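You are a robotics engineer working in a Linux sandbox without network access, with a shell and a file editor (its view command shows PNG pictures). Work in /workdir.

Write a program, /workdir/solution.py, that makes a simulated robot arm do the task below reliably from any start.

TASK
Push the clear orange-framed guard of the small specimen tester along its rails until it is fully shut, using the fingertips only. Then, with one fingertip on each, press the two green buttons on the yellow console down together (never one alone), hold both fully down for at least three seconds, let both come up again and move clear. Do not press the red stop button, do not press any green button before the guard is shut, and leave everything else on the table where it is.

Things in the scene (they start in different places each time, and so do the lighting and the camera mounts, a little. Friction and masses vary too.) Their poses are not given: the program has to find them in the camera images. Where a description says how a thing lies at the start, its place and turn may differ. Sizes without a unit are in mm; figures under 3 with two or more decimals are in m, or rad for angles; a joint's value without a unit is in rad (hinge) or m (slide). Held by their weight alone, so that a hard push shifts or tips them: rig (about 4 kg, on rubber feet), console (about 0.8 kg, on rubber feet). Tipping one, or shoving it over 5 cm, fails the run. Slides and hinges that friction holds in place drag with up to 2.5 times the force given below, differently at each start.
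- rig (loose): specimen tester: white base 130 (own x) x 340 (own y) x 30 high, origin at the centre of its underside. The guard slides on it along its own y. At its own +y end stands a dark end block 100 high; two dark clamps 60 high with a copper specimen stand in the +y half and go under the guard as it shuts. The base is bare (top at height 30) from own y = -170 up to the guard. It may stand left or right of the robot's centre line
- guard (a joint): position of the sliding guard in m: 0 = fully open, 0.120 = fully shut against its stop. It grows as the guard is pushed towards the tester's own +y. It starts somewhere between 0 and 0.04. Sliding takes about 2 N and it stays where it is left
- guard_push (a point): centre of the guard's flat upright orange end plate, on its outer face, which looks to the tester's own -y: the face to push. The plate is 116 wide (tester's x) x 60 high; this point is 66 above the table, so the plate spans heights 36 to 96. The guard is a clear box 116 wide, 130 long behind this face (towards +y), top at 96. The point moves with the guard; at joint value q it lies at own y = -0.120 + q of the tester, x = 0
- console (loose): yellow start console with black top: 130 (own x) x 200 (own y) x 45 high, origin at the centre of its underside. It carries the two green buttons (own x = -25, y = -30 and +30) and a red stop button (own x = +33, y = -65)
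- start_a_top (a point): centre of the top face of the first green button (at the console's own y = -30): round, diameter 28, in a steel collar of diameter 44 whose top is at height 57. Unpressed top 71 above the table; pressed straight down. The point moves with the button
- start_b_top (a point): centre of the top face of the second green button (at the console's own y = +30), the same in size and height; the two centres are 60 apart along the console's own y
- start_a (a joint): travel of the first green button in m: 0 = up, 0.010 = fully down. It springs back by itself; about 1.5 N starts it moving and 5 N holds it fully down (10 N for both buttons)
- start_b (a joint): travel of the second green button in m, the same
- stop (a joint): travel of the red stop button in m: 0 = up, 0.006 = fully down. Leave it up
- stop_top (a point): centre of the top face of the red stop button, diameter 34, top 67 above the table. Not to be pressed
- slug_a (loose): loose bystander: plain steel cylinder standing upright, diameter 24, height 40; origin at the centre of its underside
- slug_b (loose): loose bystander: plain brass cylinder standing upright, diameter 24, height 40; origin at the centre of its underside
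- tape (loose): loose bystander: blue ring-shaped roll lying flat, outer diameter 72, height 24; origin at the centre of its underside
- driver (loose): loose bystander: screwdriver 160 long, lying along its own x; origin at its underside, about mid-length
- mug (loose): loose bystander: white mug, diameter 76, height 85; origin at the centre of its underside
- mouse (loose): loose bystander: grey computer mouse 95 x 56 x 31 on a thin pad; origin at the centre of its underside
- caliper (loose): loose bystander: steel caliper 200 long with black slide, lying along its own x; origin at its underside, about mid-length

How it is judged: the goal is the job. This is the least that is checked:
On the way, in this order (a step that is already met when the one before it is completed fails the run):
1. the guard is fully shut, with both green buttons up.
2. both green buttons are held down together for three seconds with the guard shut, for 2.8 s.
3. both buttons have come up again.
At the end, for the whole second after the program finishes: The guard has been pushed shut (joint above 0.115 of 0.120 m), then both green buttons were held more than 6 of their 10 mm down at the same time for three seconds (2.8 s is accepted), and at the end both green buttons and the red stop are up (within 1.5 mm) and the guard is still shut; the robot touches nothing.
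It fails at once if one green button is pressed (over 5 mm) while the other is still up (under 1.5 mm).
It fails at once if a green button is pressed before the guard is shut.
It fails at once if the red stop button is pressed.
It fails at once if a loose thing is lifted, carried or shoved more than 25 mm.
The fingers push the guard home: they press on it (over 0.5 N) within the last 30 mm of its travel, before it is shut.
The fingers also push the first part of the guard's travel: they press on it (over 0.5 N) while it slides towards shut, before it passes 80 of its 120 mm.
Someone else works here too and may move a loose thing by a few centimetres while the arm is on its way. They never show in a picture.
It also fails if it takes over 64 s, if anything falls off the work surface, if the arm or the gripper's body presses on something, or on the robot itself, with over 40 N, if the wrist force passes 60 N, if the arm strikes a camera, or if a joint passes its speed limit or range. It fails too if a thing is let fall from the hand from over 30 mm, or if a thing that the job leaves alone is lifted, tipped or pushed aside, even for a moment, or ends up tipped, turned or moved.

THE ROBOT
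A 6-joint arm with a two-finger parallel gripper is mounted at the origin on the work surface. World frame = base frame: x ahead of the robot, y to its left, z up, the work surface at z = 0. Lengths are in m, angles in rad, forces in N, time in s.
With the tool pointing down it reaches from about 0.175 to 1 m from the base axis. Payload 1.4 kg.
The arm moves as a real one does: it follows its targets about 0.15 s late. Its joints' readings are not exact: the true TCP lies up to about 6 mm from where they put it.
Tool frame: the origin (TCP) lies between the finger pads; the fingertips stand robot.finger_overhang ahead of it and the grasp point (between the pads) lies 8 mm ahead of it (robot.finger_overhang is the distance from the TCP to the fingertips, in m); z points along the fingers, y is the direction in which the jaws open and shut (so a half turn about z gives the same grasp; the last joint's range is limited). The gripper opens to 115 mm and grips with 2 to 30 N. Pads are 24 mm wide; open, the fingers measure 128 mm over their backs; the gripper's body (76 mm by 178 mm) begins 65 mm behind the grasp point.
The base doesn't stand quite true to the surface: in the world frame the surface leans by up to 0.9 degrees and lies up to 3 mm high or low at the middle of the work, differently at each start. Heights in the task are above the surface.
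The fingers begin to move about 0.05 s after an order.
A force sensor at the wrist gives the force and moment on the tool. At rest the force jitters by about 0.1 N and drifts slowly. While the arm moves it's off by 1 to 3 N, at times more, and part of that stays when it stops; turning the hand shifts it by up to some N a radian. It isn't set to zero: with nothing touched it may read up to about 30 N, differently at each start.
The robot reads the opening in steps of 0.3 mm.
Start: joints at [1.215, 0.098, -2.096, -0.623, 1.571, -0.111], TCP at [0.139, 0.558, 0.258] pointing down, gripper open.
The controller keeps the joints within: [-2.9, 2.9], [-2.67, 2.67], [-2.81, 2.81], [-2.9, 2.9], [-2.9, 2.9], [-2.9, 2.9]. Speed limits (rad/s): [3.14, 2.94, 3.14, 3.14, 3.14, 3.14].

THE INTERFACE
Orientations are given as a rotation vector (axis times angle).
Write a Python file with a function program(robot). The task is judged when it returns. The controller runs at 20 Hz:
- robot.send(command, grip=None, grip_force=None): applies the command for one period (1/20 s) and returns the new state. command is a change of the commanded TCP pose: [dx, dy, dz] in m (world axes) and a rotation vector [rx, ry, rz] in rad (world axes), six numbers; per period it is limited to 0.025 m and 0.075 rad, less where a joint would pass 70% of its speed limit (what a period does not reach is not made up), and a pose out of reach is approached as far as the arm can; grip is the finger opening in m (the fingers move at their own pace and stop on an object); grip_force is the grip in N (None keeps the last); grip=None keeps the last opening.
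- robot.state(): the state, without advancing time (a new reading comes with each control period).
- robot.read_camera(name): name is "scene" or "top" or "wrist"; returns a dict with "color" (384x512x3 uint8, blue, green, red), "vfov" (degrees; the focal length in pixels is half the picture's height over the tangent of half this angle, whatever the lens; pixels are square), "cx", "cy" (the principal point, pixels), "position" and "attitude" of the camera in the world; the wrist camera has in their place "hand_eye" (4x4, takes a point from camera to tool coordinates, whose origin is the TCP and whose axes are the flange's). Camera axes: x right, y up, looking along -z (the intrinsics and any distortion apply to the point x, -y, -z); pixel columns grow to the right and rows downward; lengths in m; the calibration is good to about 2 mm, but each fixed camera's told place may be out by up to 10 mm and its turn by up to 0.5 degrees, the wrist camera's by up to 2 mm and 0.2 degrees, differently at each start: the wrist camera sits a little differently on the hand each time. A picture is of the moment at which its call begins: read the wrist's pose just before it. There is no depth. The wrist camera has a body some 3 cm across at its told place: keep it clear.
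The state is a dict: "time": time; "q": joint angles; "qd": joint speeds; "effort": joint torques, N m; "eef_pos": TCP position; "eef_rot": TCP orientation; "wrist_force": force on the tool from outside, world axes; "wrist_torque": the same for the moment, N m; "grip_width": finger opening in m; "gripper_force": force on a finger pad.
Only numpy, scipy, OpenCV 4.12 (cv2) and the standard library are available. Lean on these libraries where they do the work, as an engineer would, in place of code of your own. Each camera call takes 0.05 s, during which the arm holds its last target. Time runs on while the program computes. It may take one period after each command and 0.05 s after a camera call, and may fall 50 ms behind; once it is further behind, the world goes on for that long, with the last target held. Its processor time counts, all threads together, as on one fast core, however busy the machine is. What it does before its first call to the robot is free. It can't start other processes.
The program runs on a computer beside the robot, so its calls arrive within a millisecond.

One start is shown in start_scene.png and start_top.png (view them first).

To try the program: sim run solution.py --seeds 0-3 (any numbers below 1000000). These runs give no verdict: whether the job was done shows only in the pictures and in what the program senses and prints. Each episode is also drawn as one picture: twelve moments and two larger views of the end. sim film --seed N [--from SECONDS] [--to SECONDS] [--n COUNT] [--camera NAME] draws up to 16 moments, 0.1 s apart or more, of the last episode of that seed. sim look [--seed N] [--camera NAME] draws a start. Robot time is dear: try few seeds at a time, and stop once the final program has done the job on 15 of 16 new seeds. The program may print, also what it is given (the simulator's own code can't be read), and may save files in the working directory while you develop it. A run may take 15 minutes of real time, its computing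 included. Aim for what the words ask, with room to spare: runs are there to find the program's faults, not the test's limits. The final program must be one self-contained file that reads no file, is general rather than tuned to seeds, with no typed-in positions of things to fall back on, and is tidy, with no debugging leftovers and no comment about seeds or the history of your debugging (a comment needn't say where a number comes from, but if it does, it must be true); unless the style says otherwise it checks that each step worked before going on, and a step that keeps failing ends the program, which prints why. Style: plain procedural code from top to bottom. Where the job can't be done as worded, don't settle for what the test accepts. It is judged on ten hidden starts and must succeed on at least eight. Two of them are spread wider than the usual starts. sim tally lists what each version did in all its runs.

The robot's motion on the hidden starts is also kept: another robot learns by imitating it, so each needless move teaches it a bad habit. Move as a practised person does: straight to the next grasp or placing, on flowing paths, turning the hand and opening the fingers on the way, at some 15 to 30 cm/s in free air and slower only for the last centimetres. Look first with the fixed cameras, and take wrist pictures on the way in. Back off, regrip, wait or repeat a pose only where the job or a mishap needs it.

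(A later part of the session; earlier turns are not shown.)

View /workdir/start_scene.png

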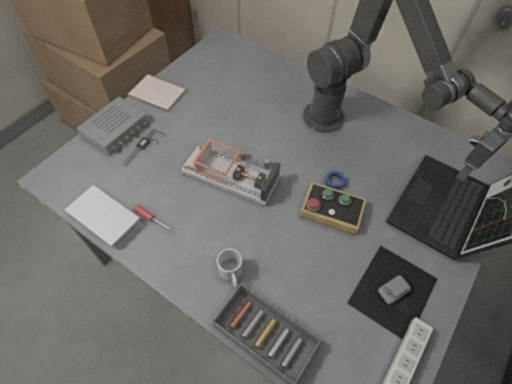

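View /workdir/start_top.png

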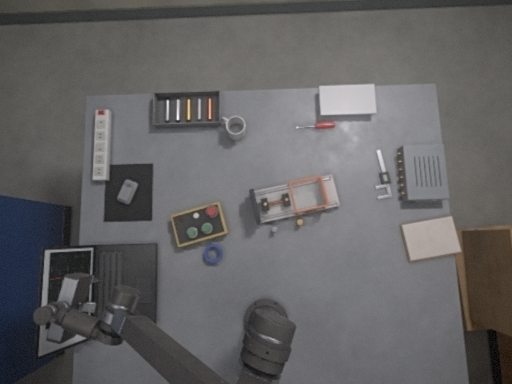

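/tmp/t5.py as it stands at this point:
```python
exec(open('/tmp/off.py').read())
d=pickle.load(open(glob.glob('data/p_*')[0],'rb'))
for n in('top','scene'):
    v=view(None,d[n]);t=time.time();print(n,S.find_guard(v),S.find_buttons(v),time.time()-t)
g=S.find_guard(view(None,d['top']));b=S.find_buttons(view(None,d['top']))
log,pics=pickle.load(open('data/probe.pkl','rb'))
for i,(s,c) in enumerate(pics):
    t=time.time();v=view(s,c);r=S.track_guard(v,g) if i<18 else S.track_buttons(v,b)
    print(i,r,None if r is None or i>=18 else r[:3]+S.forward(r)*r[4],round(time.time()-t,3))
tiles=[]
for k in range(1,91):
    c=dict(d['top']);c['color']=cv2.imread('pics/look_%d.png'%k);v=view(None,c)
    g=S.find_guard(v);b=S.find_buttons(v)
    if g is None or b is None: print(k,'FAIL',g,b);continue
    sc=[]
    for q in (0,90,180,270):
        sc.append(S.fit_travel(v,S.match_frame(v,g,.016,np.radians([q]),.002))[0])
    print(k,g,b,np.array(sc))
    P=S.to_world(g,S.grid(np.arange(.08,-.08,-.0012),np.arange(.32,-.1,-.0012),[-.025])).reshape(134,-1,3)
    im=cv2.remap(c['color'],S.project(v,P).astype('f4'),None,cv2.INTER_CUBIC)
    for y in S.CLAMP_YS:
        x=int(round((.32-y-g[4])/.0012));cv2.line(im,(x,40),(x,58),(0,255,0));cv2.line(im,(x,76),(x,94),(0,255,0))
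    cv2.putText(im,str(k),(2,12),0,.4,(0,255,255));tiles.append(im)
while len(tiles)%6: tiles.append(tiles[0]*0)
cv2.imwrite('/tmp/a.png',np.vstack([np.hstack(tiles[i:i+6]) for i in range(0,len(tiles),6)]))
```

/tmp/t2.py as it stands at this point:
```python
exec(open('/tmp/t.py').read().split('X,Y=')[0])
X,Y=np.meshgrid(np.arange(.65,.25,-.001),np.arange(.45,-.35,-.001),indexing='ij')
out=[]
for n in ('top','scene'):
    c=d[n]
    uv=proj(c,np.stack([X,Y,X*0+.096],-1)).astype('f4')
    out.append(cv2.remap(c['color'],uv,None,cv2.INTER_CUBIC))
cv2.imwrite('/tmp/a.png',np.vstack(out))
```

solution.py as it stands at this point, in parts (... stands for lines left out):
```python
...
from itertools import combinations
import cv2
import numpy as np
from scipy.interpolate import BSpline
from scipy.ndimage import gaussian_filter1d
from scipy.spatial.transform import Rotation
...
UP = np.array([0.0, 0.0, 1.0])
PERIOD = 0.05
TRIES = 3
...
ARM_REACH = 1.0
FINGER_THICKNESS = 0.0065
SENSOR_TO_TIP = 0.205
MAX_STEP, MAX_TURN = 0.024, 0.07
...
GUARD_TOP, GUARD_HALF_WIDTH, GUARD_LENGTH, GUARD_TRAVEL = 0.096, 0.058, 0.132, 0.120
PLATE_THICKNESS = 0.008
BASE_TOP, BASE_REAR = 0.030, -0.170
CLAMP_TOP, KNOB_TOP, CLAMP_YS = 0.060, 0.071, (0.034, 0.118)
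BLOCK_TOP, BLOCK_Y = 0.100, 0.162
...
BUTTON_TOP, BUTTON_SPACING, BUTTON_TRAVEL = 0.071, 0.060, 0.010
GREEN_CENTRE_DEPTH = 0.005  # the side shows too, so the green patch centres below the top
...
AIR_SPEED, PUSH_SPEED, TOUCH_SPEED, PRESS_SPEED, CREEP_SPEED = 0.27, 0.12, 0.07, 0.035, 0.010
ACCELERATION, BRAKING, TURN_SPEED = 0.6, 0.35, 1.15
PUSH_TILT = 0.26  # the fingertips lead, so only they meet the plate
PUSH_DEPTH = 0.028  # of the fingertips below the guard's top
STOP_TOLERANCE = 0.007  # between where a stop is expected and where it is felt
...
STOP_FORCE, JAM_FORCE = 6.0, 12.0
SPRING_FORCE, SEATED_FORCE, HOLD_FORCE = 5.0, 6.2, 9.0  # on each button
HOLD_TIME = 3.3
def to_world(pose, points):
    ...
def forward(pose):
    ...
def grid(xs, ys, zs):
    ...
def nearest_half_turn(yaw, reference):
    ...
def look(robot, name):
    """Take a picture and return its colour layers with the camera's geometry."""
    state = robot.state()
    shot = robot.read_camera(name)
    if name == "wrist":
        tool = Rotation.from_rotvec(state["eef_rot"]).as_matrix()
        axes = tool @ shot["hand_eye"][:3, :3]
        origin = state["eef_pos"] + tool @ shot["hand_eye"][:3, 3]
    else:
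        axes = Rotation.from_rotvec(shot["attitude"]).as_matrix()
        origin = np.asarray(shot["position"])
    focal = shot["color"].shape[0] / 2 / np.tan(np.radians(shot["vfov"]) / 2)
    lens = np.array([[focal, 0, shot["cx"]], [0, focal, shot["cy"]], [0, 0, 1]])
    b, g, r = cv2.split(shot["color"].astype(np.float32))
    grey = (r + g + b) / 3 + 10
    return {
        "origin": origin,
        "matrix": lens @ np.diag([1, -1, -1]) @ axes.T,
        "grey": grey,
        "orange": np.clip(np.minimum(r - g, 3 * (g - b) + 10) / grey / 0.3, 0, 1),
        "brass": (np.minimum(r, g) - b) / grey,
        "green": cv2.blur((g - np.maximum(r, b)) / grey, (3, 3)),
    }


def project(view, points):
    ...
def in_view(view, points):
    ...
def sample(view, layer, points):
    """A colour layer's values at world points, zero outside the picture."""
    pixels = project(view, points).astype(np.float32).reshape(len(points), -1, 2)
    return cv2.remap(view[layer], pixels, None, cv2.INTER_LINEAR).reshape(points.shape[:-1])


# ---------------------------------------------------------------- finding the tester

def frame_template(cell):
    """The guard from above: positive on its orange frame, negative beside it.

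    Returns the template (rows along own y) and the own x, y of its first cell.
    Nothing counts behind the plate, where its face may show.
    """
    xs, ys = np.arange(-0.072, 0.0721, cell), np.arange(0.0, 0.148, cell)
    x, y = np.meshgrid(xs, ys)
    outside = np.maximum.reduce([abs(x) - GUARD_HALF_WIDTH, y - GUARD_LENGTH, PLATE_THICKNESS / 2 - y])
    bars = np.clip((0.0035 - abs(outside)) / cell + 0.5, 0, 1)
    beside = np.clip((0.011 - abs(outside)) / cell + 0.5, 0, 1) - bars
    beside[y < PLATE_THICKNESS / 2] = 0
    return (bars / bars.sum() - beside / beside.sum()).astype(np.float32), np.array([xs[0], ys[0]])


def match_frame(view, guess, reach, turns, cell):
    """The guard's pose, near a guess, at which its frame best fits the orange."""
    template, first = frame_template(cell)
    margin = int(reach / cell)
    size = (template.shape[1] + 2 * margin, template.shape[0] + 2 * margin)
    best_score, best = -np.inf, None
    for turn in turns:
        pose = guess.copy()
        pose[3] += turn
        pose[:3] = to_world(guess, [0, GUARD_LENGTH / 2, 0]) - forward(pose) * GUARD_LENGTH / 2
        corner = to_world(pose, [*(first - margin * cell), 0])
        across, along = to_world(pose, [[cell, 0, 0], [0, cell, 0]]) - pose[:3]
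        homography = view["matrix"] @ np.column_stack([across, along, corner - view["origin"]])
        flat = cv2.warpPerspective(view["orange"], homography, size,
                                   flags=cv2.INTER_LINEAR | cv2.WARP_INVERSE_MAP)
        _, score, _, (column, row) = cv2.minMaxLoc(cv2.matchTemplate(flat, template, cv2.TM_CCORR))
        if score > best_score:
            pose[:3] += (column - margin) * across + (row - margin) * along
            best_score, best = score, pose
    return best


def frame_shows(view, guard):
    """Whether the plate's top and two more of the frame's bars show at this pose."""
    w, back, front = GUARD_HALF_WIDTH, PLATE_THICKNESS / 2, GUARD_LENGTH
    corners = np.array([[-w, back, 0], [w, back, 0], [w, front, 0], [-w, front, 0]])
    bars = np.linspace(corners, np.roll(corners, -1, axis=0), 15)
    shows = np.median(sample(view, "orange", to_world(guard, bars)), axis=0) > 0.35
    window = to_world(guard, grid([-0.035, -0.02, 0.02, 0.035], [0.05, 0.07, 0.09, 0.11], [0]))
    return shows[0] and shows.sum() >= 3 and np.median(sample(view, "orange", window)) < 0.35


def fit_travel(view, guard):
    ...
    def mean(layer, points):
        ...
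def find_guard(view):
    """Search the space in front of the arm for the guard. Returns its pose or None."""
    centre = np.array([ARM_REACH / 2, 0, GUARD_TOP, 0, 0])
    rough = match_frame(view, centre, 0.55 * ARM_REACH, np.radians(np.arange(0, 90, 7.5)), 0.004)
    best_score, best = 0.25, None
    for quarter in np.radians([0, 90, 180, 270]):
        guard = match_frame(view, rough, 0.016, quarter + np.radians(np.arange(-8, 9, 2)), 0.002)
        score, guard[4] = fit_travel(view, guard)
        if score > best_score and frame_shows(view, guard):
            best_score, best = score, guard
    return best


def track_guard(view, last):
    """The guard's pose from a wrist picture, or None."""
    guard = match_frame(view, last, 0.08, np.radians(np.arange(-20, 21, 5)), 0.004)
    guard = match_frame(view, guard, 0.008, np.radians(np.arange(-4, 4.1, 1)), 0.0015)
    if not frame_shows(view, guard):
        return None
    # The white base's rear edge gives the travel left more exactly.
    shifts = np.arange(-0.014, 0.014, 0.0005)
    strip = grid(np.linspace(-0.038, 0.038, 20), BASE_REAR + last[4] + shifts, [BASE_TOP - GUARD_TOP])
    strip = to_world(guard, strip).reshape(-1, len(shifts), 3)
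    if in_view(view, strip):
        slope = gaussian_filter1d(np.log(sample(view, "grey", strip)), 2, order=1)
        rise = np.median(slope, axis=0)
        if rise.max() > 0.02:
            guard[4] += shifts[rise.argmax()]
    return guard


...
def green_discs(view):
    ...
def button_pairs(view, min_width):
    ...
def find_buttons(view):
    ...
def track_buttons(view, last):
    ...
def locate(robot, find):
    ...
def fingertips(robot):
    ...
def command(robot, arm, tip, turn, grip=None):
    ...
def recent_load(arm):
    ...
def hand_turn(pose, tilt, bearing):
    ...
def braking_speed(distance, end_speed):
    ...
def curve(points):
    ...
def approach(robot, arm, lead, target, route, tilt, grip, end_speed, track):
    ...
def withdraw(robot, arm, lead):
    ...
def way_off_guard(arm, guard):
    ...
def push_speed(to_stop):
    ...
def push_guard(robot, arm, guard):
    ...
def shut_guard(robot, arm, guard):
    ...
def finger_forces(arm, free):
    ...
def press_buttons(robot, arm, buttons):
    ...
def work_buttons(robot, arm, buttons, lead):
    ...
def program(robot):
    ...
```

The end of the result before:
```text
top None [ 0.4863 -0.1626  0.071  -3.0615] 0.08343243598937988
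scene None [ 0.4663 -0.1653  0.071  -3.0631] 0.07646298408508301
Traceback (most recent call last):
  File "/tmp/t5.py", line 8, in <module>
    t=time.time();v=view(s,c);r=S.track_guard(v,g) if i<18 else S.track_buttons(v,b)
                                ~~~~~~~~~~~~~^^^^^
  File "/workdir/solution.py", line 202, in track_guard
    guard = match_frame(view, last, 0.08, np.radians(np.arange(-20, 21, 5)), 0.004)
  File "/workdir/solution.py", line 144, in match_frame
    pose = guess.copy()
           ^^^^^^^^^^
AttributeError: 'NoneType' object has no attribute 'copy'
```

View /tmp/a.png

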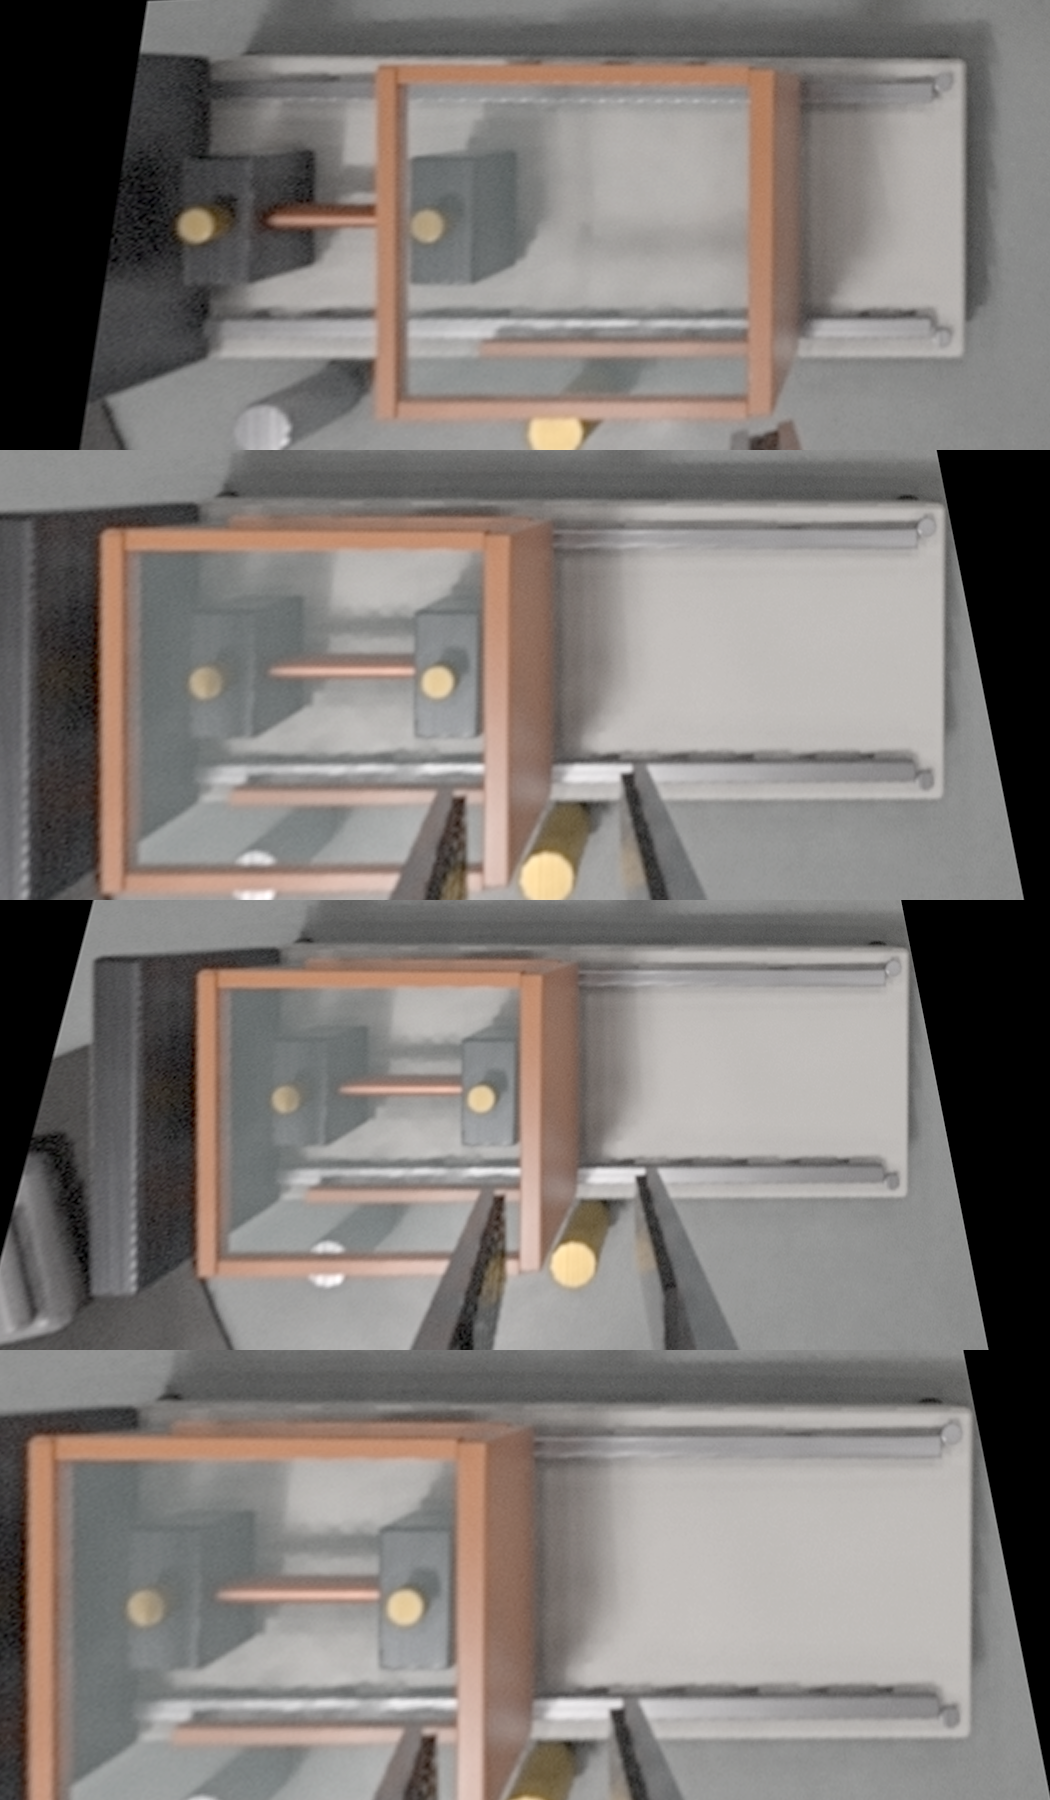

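```bash
cd /workdir; cat > /tmp/t6.py <<'E'
exec(open('/tmp/off.py').read())
d=pickle.load(open(glob.glob('data/p_*')[0],'rb'))
v=view(None,d['top'])
r=S.match_frame(v,np.array([.5,0,.096,0,0]),.55,np.radians(np.arange(0,90,7.5)),.004);print(r)
for q in np.radians([0,90,180,270]):
    g=S.match_frame(v,r,.016,q+np.radians(np.arange(-8,9,2)),.002);print(g,S.fit_travel(v,g),S.frame_shows(v,g))
cv2.imwrite('/tmp/a.png',cv2.resize((v['orange']*255).astype('u1'),None,fx=2,fy=2))
E
python3 /tmp/t6.py
```

View /tmp/a.png

```text
[0.852 0.2   0.096 0.    0.   ]
[ 0.8477  0.2001  0.096  -0.0349  0.    ] (np.float32(0.18396015), np.float64(0.056999999999999995)) False
[0.9258 0.2594 0.096  1.5359 0.    ] (np.float32(-0.040148053), np.float64(0.123)) False
[0.8538 0.318  0.096  3.1067 0.    ] (np.float32(0.22342819), np.float64(-0.003)) False
[0.8047 0.2432 0.096  4.852  0.    ] (np.float32(0.08708464), np.float64(-0.003)) False
```

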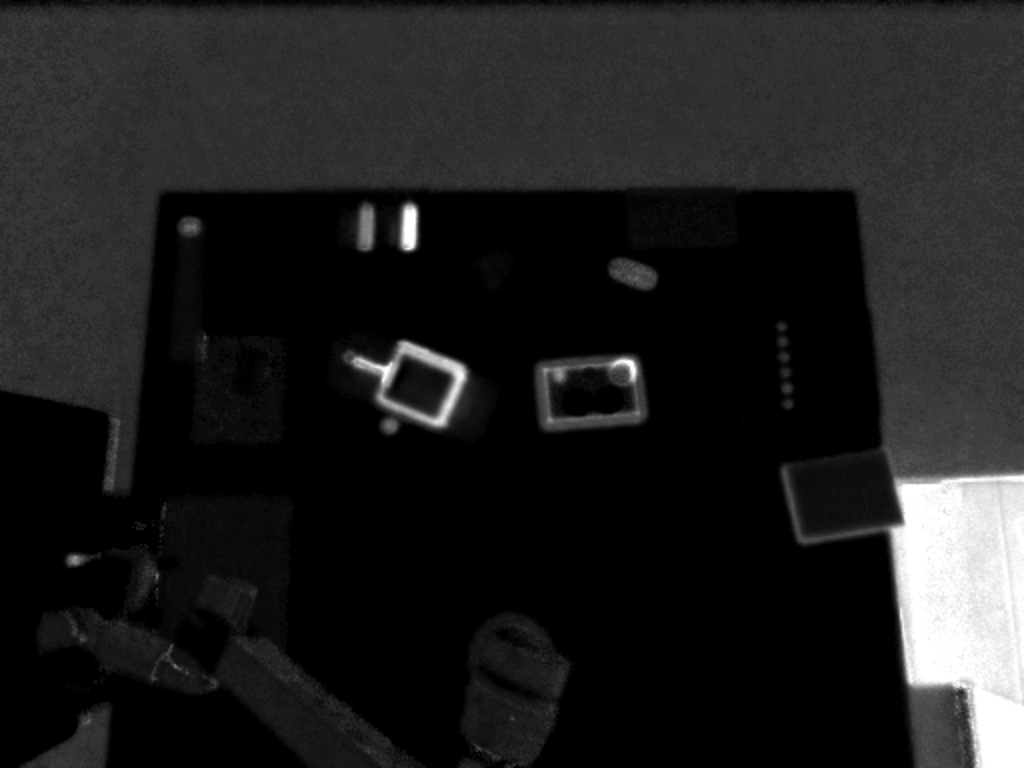

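```bash
cd /workdir; python3 - <<'E'
s=open('solution.py').read()
a=s.index('def frame_template');b=s.index('def match_frame')
s=s[:a]+'''def frame_template(cell):
    """The guard from above: positive on its orange frame, negative beside it.

    Returns the template (rows along own y) and the own x, y of its first cell.
    Nothing counts behind the plate, where its face may show.
    """
    band = 0.004 + 7 * cell
    half = int((GUARD_HALF_WIDTH + band) / cell)
    xs, ys = cell * np.arange(-half, half + 1), np.arange(0.0, GUARD_LENGTH + band, cell)
    x, y = np.meshgrid(xs, ys)
    outside = np.maximum.reduce([abs(x) - GUARD_HALF_WIDTH, y - GUARD_LENGTH, PLATE_THICKNESS / 2 - y])
    bars = np.clip((0.0035 - abs(outside)) / cell + 0.5, 0, 1)
    beside = (abs(outside) < band) * (y > PLATE_THICKNESS / 2) * (1 - bars)
    return (bars / bars.sum() - beside / beside.sum()).astype(np.float32), np.array([xs[0], ys[0]])


'''+s[b:]
s=s.replace("/ grey / 0.3, 0, 1)","/ grey / 0.4, 0, 1)").replace("axis=0) > 0.35","axis=0) > 0.28").replace("window)) < 0.35","window)) < 0.28")
open('solution.py','w').write(s)
E
python3 /tmp/t5.py
```

View /tmp/a.png

```text
top [0.494  0.1097 0.096  5.8556 0.102 ] [ 0.4863 -0.1626  0.071  -3.0615] 0.0771324634552002
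scene [0.4756 0.1106 0.096  5.9254 0.1   ] [ 0.4663 -0.1653  0.071  -3.0631] 0.07318663597106934
0 None None 0.023
1 None None 0.019
2 None None 0.019
3 None None 0.02
4 None None 0.02
5 None None 0.022
6 None None 0.022
7 [0.4877 0.1098 0.096  5.8905 0.0975] [0.525  0.1999 0.096 ] 0.022
8 [0.4866 0.1106 0.096  5.8905 0.098 ] [0.5241 0.2012 0.096 ] 0.022
9 [0.4882 0.1115 0.096  5.9079 0.0965] [0.5236 0.2013 0.096 ] 0.023
10 [0.4882 0.1115 0.096  5.9079 0.0965] [0.5236 0.2013 0.096 ] 0.021
11 [0.4882 0.1115 0.096  5.9079 0.0965] [0.5236 0.2013 0.096 ] 0.022
12 [0.4882 0.1115 0.096  5.9079 0.0965] [0.5236 0.2013 0.096 ] 0.022
13 [0.4887 0.1129 0.096  5.9079 0.095 ] [0.5236 0.2013 0.096 ] 0.023
14 [0.4882 0.1142 0.096  5.9079 0.094 ] [0.5226 0.2016 0.096 ] 0.021
15 [0.4866 0.1078 0.096  5.9428 0.101 ] [0.5204 0.203  0.096 ] 0.022
16 [0.4874 0.1075 0.096  5.9778 0.1015] [0.5179 0.2043 0.096 ] 0.021
17 None None 0.022
18 None None 0.004
19 None None 0.004
20 None None 0.003
21 None None 0.004
22 None None 0.003
23 None None 0.003
24 None None 0.003
25 None None 0.004
26 None None 0.003
27 [ 0.4829 -0.1656  0.0766 -3.0569] None 0.004
28 [ 0.483  -0.1658  0.0766 -3.0531] None 0.004
29 [ 0.4831 -0.1658  0.0774 -3.0565] None 0.005
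30 [ 0.483  -0.1659  0.0769 -3.0591] None 0.004
31 [ 0.4832 -0.1657  0.0776 -3.0575] None 0.005
32 [ 0.483  -0.1656  0.0769 -3.0522] None 0.004
33 [ 0.4841 -0.1648  0.0803 -3.0387] None 0.005
34 [ 0.4842 -0.1648  0.0802 -3.0353] None 0.004
35 None None 0.004
36 None None 0.004
37 [ 0.4846 -0.1663  0.0772 -3.0519] None 0.005
38 [ 0.4849 -0.1665  0.0782 -3.0589] None 0.004
1 [ 0.6063 -0.3402  0.096   0.4625  0.095 ] [ 0.4882  0.1605  0.071  -3.0469] [0.3904 0.0853 0.1072 0.0672]
2 [ 0.5585  0.0827  0.096  -0.1396  0.097 ] [ 0.6235 -0.1782  0.071  -0.2515] [0.3322 0.065  0.1091 0.0714]
3 [ 0.5922 -0.4019  0.096   0.1658  0.11  ] [ 0.5097  0.09    0.071  -0.1229] [0.4457 0.0728 0.0989 0.0662]
4 [0.4602 0.118  0.096  0.0349 0.107 ] [ 0.5168 -0.1654  0.071   0.0267] [0.3857 0.0556 0.0498 0.0569]
5 [ 0.5924 -0.3314  0.096   0.096   0.108 ] [ 0.5418  0.2067  0.071  -0.1527] [0.5131 0.0597 0.104  0.0622]
6 [ 0.5125 -0.0296  0.096  -0.1396  0.102 ] [ 0.5153 -0.3069  0.071  -0.2373] [0.391  0.0614 0.0607 0.0655]
7 [ 0.4458 -0.342   0.096  -0.0349  0.091 ] [ 0.4061  0.138   0.071  -2.7723] [0.4675 0.0901 0.1021 0.0435]
8 [0.4975 0.1234 0.096  0.3578 0.113 ] [ 0.5609 -0.1885  0.071  -3.0804] [0.5389 0.0743 0.0819 0.0808]
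9 [ 0.5182 -0.3121  0.096   0.2269  0.107 ] [ 0.4724  0.1399  0.071  -2.7403] [0.4123 0.0753 0.1232 0.0908]
10 [ 0.5484 -0.0145  0.096   5.8207  0.108 ] [ 0.4345 -0.2906  0.071   0.0226] [0.3725 0.0598 0.1063 0.0624]
11 [0.5521 0.0985 0.096  5.8556 0.099 ] [ 0.5282 -0.162   0.071  -0.416 ] [0.3707 0.0523 0.0838 0.0876]
12 [ 0.4596 -0.3934  0.096  -0.1396  0.11  ] [ 0.4367  0.155   0.071  -0.2756] [0.2643 0.1083 0.0869 0.0488]
13 [ 0.5643 -0.292   0.096   0.0349  0.095 ] [ 0.5535  0.2058  0.071  -0.243 ] [0.3443 0.044  0.0747 0.0482]
14 FAIL None [ 0.5091 -0.2306  0.071  -2.9714]
15 [0.5058 0.0852 0.096  5.8905 0.103 ] [ 0.4653 -0.2408  0.071  -0.244 ] [0.3304 0.0877 0.107  0.0706]
16 [ 0.4389 -0.3722  0.096   5.7945  0.11  ] [ 0.6229  0.1135  0.071  -0.1148] [0.4812 0.0715 0.0121 0.0578]
17 [ 0.4871  0.0242  0.096  -0.1047  0.094 ] [ 0.4037 -0.2688  0.071  -3.0677] [0.3223 0.0468 0.0778 0.0558]
18 [ 0.5191 -0.3339  0.096  -0.1396  0.103 ] [ 0.4297  0.1624  0.071  -3.0248] [0.367  0.0942 0.1096 0.0605]
19 FAIL None [ 0.4597  0.1374  0.071  -3.0561]
20 [ 0.5748 -0.3639  0.096   0.1309  0.09  ] [ 0.485   0.1247  0.071  -2.622 ] [0.4161 0.0148 0.0687 0.0686]
21 FAIL None [ 0.3624 -0.2436  0.071  -0.7928]
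22 FAIL None [ 0.5703  0.1806  0.071  -0.0277]
23 [0.5494 0.1394 0.096  5.7858 0.099 ] [ 0.4779 -0.1298  0.071  -0.4877] [0.348  0.0611 0.0757 0.0475]
24 [ 0.5    -0.2406  0.096   0.1309  0.104 ] [ 0.3901  0.247   0.071  -0.1839] [0.3504 0.0588 0.0878 0.0686]
25 [ 0.6109 -0.0675  0.096   6.0825  0.115 ] [ 0.5627 -0.3343  0.071  -3.0066] [0.378  0.0569 0.0468 0.0199]
26 [0.5669 0.0089 0.096  5.9516 0.094 ] [ 0.4481 -0.2364  0.071  -0.7187] [0.3243 0.0545 0.0772 0.0401]
27 [ 0.439  -0.2637  0.096   5.7596  0.085 ] [ 0.5875  0.1686  0.071  -0.6481] [0.3244 0.0604 0.1029 0.0327]
28 [0.5154 0.1003 0.096  0.096  0.111 ] [ 0.5766 -0.2282  0.071  -2.3832] [0.4267 0.099  0.0832 0.0584]
29 FAIL None [ 0.5391 -0.3381  0.071  -0.1142]
30 [ 0.5337  0.128   0.096  -0.0349  0.104 ] [ 0.5449 -0.1317  0.071  -0.3915] [0.4345 0.077  0.0865 0.0767]
31 [ 0.5582 -0.246   0.096   0.0349  0.099 ] [ 0.5228  0.2543  0.071  -0.2035] [0.4027 0.0264 0.0975 0.0554]
32 [ 0.4896 -0.162   0.096  -0.0349  0.093 ] [ 0.3866  0.2937  0.071  -2.9141] [0.3601 0.041  0.0686 0.0635]
33 [ 0.62   -0.2632  0.096   0.1309  0.098 ] [ 0.4622  0.2214  0.071  -2.8382] [0.4226 0.0662 0.1178 0.0795]
34 [0.4722 0.0621 0.096  0.0349 0.107 ] [ 0.4655 -0.2328  0.071  -2.9094] [0.2579 0.0526 0.0599 0.0498]
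35 [ 0.4781 -0.3262  0.096   0.3578  0.118 ] [ 0.3942  0.2004  0.071  -2.6982] [0.3456 0.0521 0.1097 0.062 ]
36 [0.4972 0.0167 0.096  5.7945 0.122 ] [ 0.4091 -0.2484  0.071  -0.1087] [0.2902 0.0855 0.1068 0.0529]
37 [ 0.4415 -0.2499  0.096   0.2269  0.105 ] [ 0.3773  0.2705  0.071  -0.2095] [0.4098 0.0667 0.1156 0.09  ]
38 [ 0.5235 -0.0255  0.096   0.0611  0.115 ] [ 0.5407 -0.3175  0.071  -3.0951] [0.3845 0.0698 0.0719 0.0684]
39 [ 0.5548 -0.1699  0.096   0.2269  0.11  ] [ 0.3745  0.2886  0.071  -3.0186] [0.434  0.0752 0.0551 0.0578]
40 [ 0.4505 -0.2739  0.096  -0.1396  0.108 ] [ 0.427   0.2139  0.071  -0.0549] [0.2731 0.0741 0.1004 0.083 ]
41 [0.5613 0.0418 0.096  0.3229 0.118 ] [ 0.5576 -0.276   0.071  -2.8909] [0.4475 0.0636 0.048  0.0233]
42 [0.6157 0.0992 0.096  0.2967 0.102 ] [ 0.5661 -0.1862  0.071  -2.7158] [0.3274 0.0551 0.0387 0.0322]
43 [0.6058 0.1182 0.096  0.096  0.115 ] [ 0.5907 -0.1605  0.071  -2.9398] [0.4889 0.0697 0.1352 0.0885]
44 [0.5683 0.0207 0.096  0.3578 0.106 ] [ 0.5439 -0.2354  0.071  -0.0457] [0.3554 0.1133 0.095  0.0513]
45 [0.4848 0.0034 0.096  0.3927 0.1   ] [ 0.4897 -0.293   0.071  -2.8848] [0.435  0.0404 0.0998 0.0728]
46 [ 0.6371  0.0383  0.096  -0.1396  0.099 ] [ 0.5258 -0.2431  0.071  -0.0582] [0.3161 0.0456 0.0622 0.036 ]
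47 [0.4457 0.151  0.096  5.9516 0.083 ] [ 0.4268 -0.2028  0.071  -2.9856] [0.3188 0.0694 0.1001 0.0454]
48 [ 0.5753  0.1142  0.096  -0.0698  0.092 ] [ 0.5218 -0.1766  0.071  -0.139 ] [0.2731 0.0538 0.0727 0.0792]
49 [0.512 0.136 0.096 0.    0.09 ] [ 0.4902 -0.2131  0.071  -2.8188] [0.3052 0.0832 0.0933 0.0338]
50 [0.5703 0.1114 0.096  0.4538 0.093 ] [ 0.5247 -0.2284  0.071  -2.9243] [0.4065 0.0539 0.0572 0.0679]
51 [ 0.5482 -0.1859  0.096   0.0349  0.085 ] [ 0.4548  0.2821  0.071  -2.735 ] [0.3608 0.0513 0.0679 0.0447]
52 FAIL None [ 0.4892  0.2052  0.071  -0.2726]
53 [ 0.5951 -0.2323  0.096   0.3578  0.089 ] [ 0.501   0.2459  0.071  -2.9116] [0.4116 0.0639 0.0709 0.0751]
54 [ 0.5901 -0.3558  0.096   0.1658  0.115 ] [ 0.5128  0.1598  0.071  -0.1866] [0.3468 0.0554 0.0977 0.0774]
55 [ 0.5361 -0.2246  0.096   0.2269  0.103 ] [ 0.3754  0.2406  0.071  -2.3837] [0.3902 0.0382 0.0767 0.0598]
56 [0.6129 0.0647 0.096  0.096  0.112 ] [ 0.5435 -0.1963  0.071  -0.1594] [0.4592 0.0709 0.1102 0.0687]
57 [0.5865 0.0043 0.096  5.8207 0.11  ] [ 0.44   -0.2715  0.071  -0.1651] [0.4433 0.0506 0.1206 0.0464]
58 [ 0.5345 -0.3987  0.096   5.9865  0.083 ] [ 0.5405  0.1306  0.071  -0.4   ] [0.3088 0.0259 0.0537 0.0428]
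59 [ 0.3839 -0.3449  0.096   5.8905  0.081 ] [ 0.577   0.127   0.071  -3.0839] [0.3174 0.0792 0.082  0.0586]
60 [ 0.6386 -0.1797  0.096   0.3927  0.109 ] [ 0.4929  0.2689  0.071  -2.672 ] [0.3396 0.0369 0.0878 0.0607]
61 [ 0.5326 -0.1819  0.096   0.1309  0.105 ] [ 0.5008  0.2982  0.071  -2.8077] [0.2615 0.0682 0.0883 0.0299]
62 [ 0.5118 -0.1836  0.096   6.0214  0.109 ] [ 0.5652  0.3001  0.071  -3.0017] [0.4127 0.0645 0.0769 0.0362]
63 [ 0.4669 -0.3258  0.096  -0.1047  0.092 ] [ 0.5505  0.2139  0.071  -0.279 ] [0.3154 0.0765 0.1137 0.055 ]
64 FAIL None [ 0.4861  0.2549  0.071  -0.0398]
65 [0.5998 0.1138 0.096  6.0214 0.08  ] [ 0.595  -0.2386  0.071  -0.5604] [0.3122 0.108  0.0411 0.1   ]
66 [ 0.4008 -0.2556  0.096  -0.1396  0.093 ] [ 0.5257  0.2118  0.071  -0.301 ] [0.3929 0.0432 0.0838 0.0773]
67 [ 0.3945 -0.3327  0.096   5.7596  0.102 ] [ 0.5575  0.1249  0.071  -0.5217] [0.4442 0.052  0.1116 0.0618]
68 [0.5602 0.114  0.096  0.0349 0.088 ] [ 0.5744 -0.2057  0.071  -3.122 ] [0.3571 0.0619 0.0721 0.0673]
69 [0.5564 0.1023 0.096  0.3927 0.096 ] [ 0.5874 -0.1792  0.071  -2.9273] [0.3451 0.0623 0.0633 0.0528]
70 [0.5487 0.0067 0.096  0.2269 0.116 ] [ 0.5255 -0.282   0.071  -0.4307] [0.4103 0.039  0.0716 0.0553]
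71 FAIL None [ 0.5289 -0.2277  0.071  -0.4423]
72 FAIL None [ 0.5789  0.2176  0.071  -0.2264]
73 [ 0.6424 -0.2167  0.096   0.5236  0.083 ] [ 0.5171  0.2632  0.071  -0.0276] [0.3195 0.0339 0.035  0.0373]
74 [ 0.5046 -0.3468  0.096   0.2269  0.099 ] [ 0.4449  0.141   0.071  -2.8206] [0.4375 0.0676 0.1208 0.0743]
75 [ 0.5071  0.0642  0.096  -0.1047  0.088 ] [ 0.4926 -0.2147  0.071  -2.9785] [0.3716 0.0538 0.0481 0.0348]
76 [0.6446 0.1282 0.096  0.0698 0.083 ] [ 0.5123 -0.2361  0.071  -2.8377] [0.3294 0.0619 0.0464 0.0835]
77 [ 0.3963 -0.3337  0.096   5.7596  0.086 ] [ 0.6322  0.1027  0.071  -0.739 ] [0.403  0.0516 0.1071 0.0619]
78 [ 0.5411 -0.2634  0.096   0.096   0.097 ] [ 0.5523  0.2591  0.071  -0.2225] [0.3571 0.063  0.0915 0.0716]
79 [ 0.5148 -0.2354  0.096  -0.1396  0.083 ] [ 0.5232  0.2488  0.071  -3.0884] [0.2987 0.0519 0.0455 0.0281]
80 [ 0.5715 -0.3621  0.096   0.2967  0.099 ] [ 0.4401  0.0926  0.071  -2.6497] [0.4428 0.0595 0.0862 0.0354]
81 [ 0.5992 -0.315   0.096   0.3578  0.105 ] [ 0.4261  0.1439  0.071  -0.0183] [0.3202 0.0409 0.1053 0.0838]
82 [ 0.5144 -0.2602  0.096   0.4538  0.098 ] [ 0.4455  0.2243  0.071  -0.0032] [0.3456 0.0754 0.0706 0.0388]
83 [0.5642 0.1181 0.096  0.0349 0.086 ] [ 0.5974 -0.1785  0.071  -3.0832] [0.2619 0.0617 0.0898 0.0411]
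84 [ 0.6613  0.0744  0.096  -0.1047  0.084 ] [ 0.4732 -0.1956  0.071  -0.4903] [0.2505 0.0921 0.0488 0.0511]
85 FAIL None [ 0.4244  0.1928  0.071  -0.0582]
86 [ 0.6351  0.1162  0.096  -0.1047  0.104 ] [ 0.5922 -0.1317  0.071  -0.2967] [0.3629 0.0456 0.1204 0.1402]
87 FAIL None [ 0.4802  0.1554  0.071  -0.2361]
88 [0.4937 0.056  0.096  5.6898 0.115 ] [ 0.4061 -0.2363  0.071  -0.7138] [0.4629 0.0894 0.1742 0.0879]
89 [ 0.4317 -0.3678  0.096   5.7247  0.113 ] [ 0.5711  0.1058  0.071  -0.1407] [0.3908 0.0402 0.1058 0.0556]
90 [0.5265 0.0206 0.096  5.7247 0.102 ] [ 0.382  -0.278   0.071  -0.2359] [0.3286 0.041  0.0612 0.0525]
```

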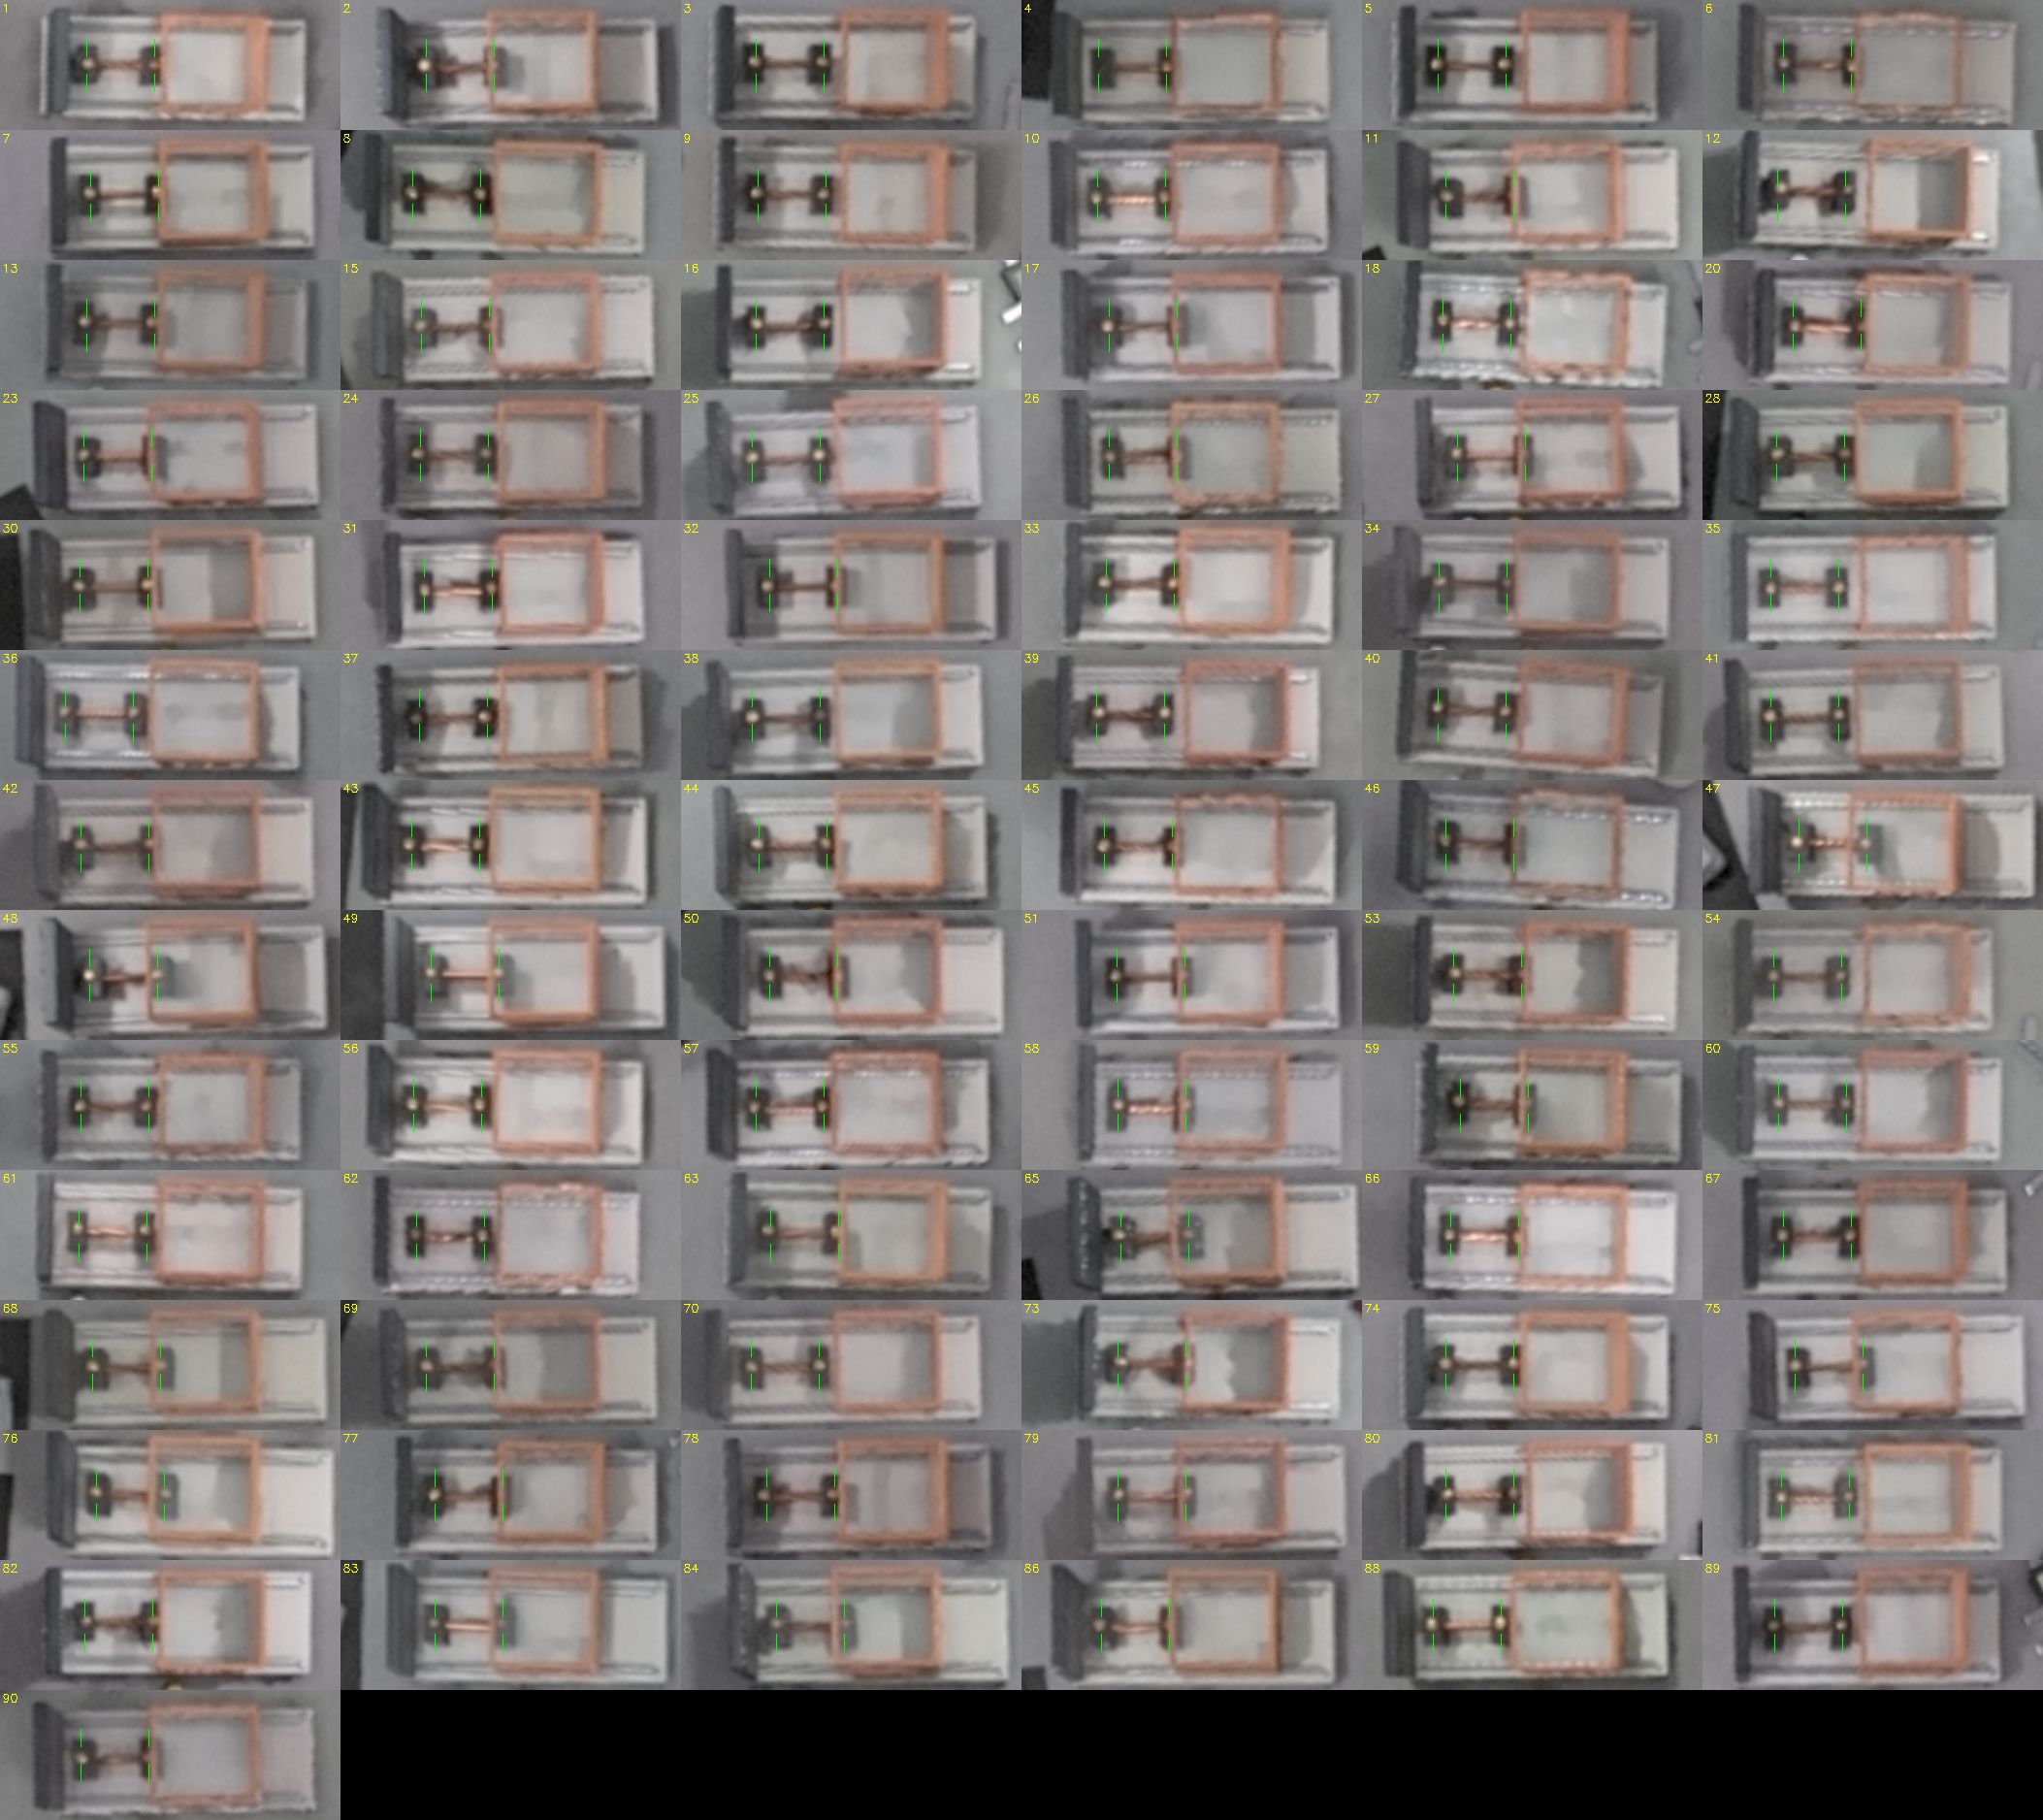

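```bash
cd /workdir; python3 - <<'E'
s=open('solution.py').read()
a=s.index('def match_frame');b=s.index('        corner = to_world(pose')
s=s[:a]+'''def turned(guard, degrees):
    """The guard's pose turned about the middle of its top by each of these angles."""
    poses = np.tile(guard, (len(degrees), 1))
    for pose, turn in zip(poses, np.radians(degrees)):
        pose[3] += turn
        pose[:3] += (forward(guard) - forward(pose)) * GUARD_LENGTH / 2
    return poses


def match_frame(view, guesses, reach, cell):
    """Slide each guess sideways over the orange and return the pose that fits best."""
    template, first = frame_template(cell)
    margin = int(reach / cell)
    size = (template.shape[1] + 2 * margin, template.shape[0] + 2 * margin)
    best_score, best = -np.inf, None
    for pose in np.array(guesses):
'''+s[b:]
a=s.index('    rough = match_frame');b=s.index('def track_guard')
s=s[:a]+'''    rough = match_frame(view, turned(centre, np.arange(0, 90, 7.5)), 0.55 * ARM_REACH, 0.004)
    best_score, best = 0.2, None
    for quarter in (0, 90, 180, 270):
        frame = match_frame(view, turned(rough, quarter + np.arange(-8, 9, 2)), 0.016, 0.002)
        for guard in turned(frame, np.arange(-4.5, 5, 1.5)):
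            score, guard[4] = fit_travel(view, guard)
            if score > best_score and frame_shows(view, guard):
                best_score, best = score, guard
    return best


'''+s[b:]
a=s.index('    guard = match_frame(view, last');b=s.index('    if not frame_shows(view, guard):\n        return None')
s=s[:a]+'''    guard = match_frame(view, turned(last, np.arange(-20, 21, 5)), 0.08, 0.004)
    guard = match_frame(view, turned(guard, [-3, -1.5, 0, 1.5, 3]), 0.008, 0.0015)
    heights = GUARD_TOP + np.arange(-0.012, 0.0121, 0.004)
    guard = match_frame(view, [np.r_[guard[:2], z, guard[3:]] for z in heights], 0.012, 0.0015)
    guard = match_frame(view, turned(guard, [-2, -1, 0, 1, 2]), 0.005, 0.0015)
'''+s[b:]
open('solution.py','w').write(s)
t=open('/tmp/t5.py').read()
t=t.replace("S.match_frame(v,g,.016,np.radians([q]),.002))[0])","S.match_frame(v,S.turned(g,[q]),.016,.002))[0])").replace("print(k,g,b,np.array(sc))","SC.append([S.fit_travel(v,g)[0],max(sc[1:]),g[4],np.cos(g[3])])").replace("tiles=[]","tiles=[];SC=[]")+"\nprint(np.min(SC,0),np.max(SC,0))"
t=t.replace("    print(i,r,","    if i<18 and r is not None: g=r\n    if 5<i<18: print(i,r,")
open('/tmp/t5.py','w').write(t)
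E
python3 /tmp/t5.py
```

```text
top [0.4971 0.1083 0.096  5.9079 0.102 ] [ 0.4863 -0.1626  0.071  -3.0615] 0.11225605010986328
scene [0.4724 0.1119 0.096  5.873  0.1   ] [ 0.4663 -0.1653  0.071  -3.0631] 0.1019744873046875
6 None None 0.036
7 [0.4877 0.1094 0.096  5.8905 0.098 ] [0.5252 0.1999 0.096 ] 0.038
8 [0.4869 0.1113 0.096  5.8905 0.097 ] [0.524  0.2009 0.096 ] 0.037
9 [0.4885 0.1123 0.096  5.9079 0.0955] [0.5235 0.2011 0.096 ] 0.04
10 [0.4885 0.1123 0.096  5.9079 0.0955] [0.5235 0.2011 0.096 ] 0.036
11 [0.4885 0.1123 0.096  5.9079 0.096 ] [0.5237 0.2016 0.096 ] 0.039
12 [0.4885 0.1123 0.096  5.9079 0.0955] [0.5235 0.2011 0.096 ] 0.036
13 [0.4899 0.1085 0.1    5.9254 0.0985] [0.5244 0.2008 0.1   ] 0.039
14 [0.4869 0.1097 0.1    5.8992 0.0985] [0.5238 0.201  0.1   ] 0.039
15 [0.4865 0.104  0.1    5.9254 0.104 ] [0.5229 0.2014 0.1   ] 0.038
16 [0.4888 0.1079 0.096  5.9865 0.1005] [0.5181 0.204  0.096 ] 0.039
17 [0.4893 0.1082 0.096  5.9952 0.1005] [0.5179 0.2046 0.096 ] 0.043
21 FAIL None [ 0.3624 -0.2436  0.071  -0.7928]
[0.2383 0.0383 0.08   0.829 ] [0.5389 0.1742 0.121  1.    ]
```

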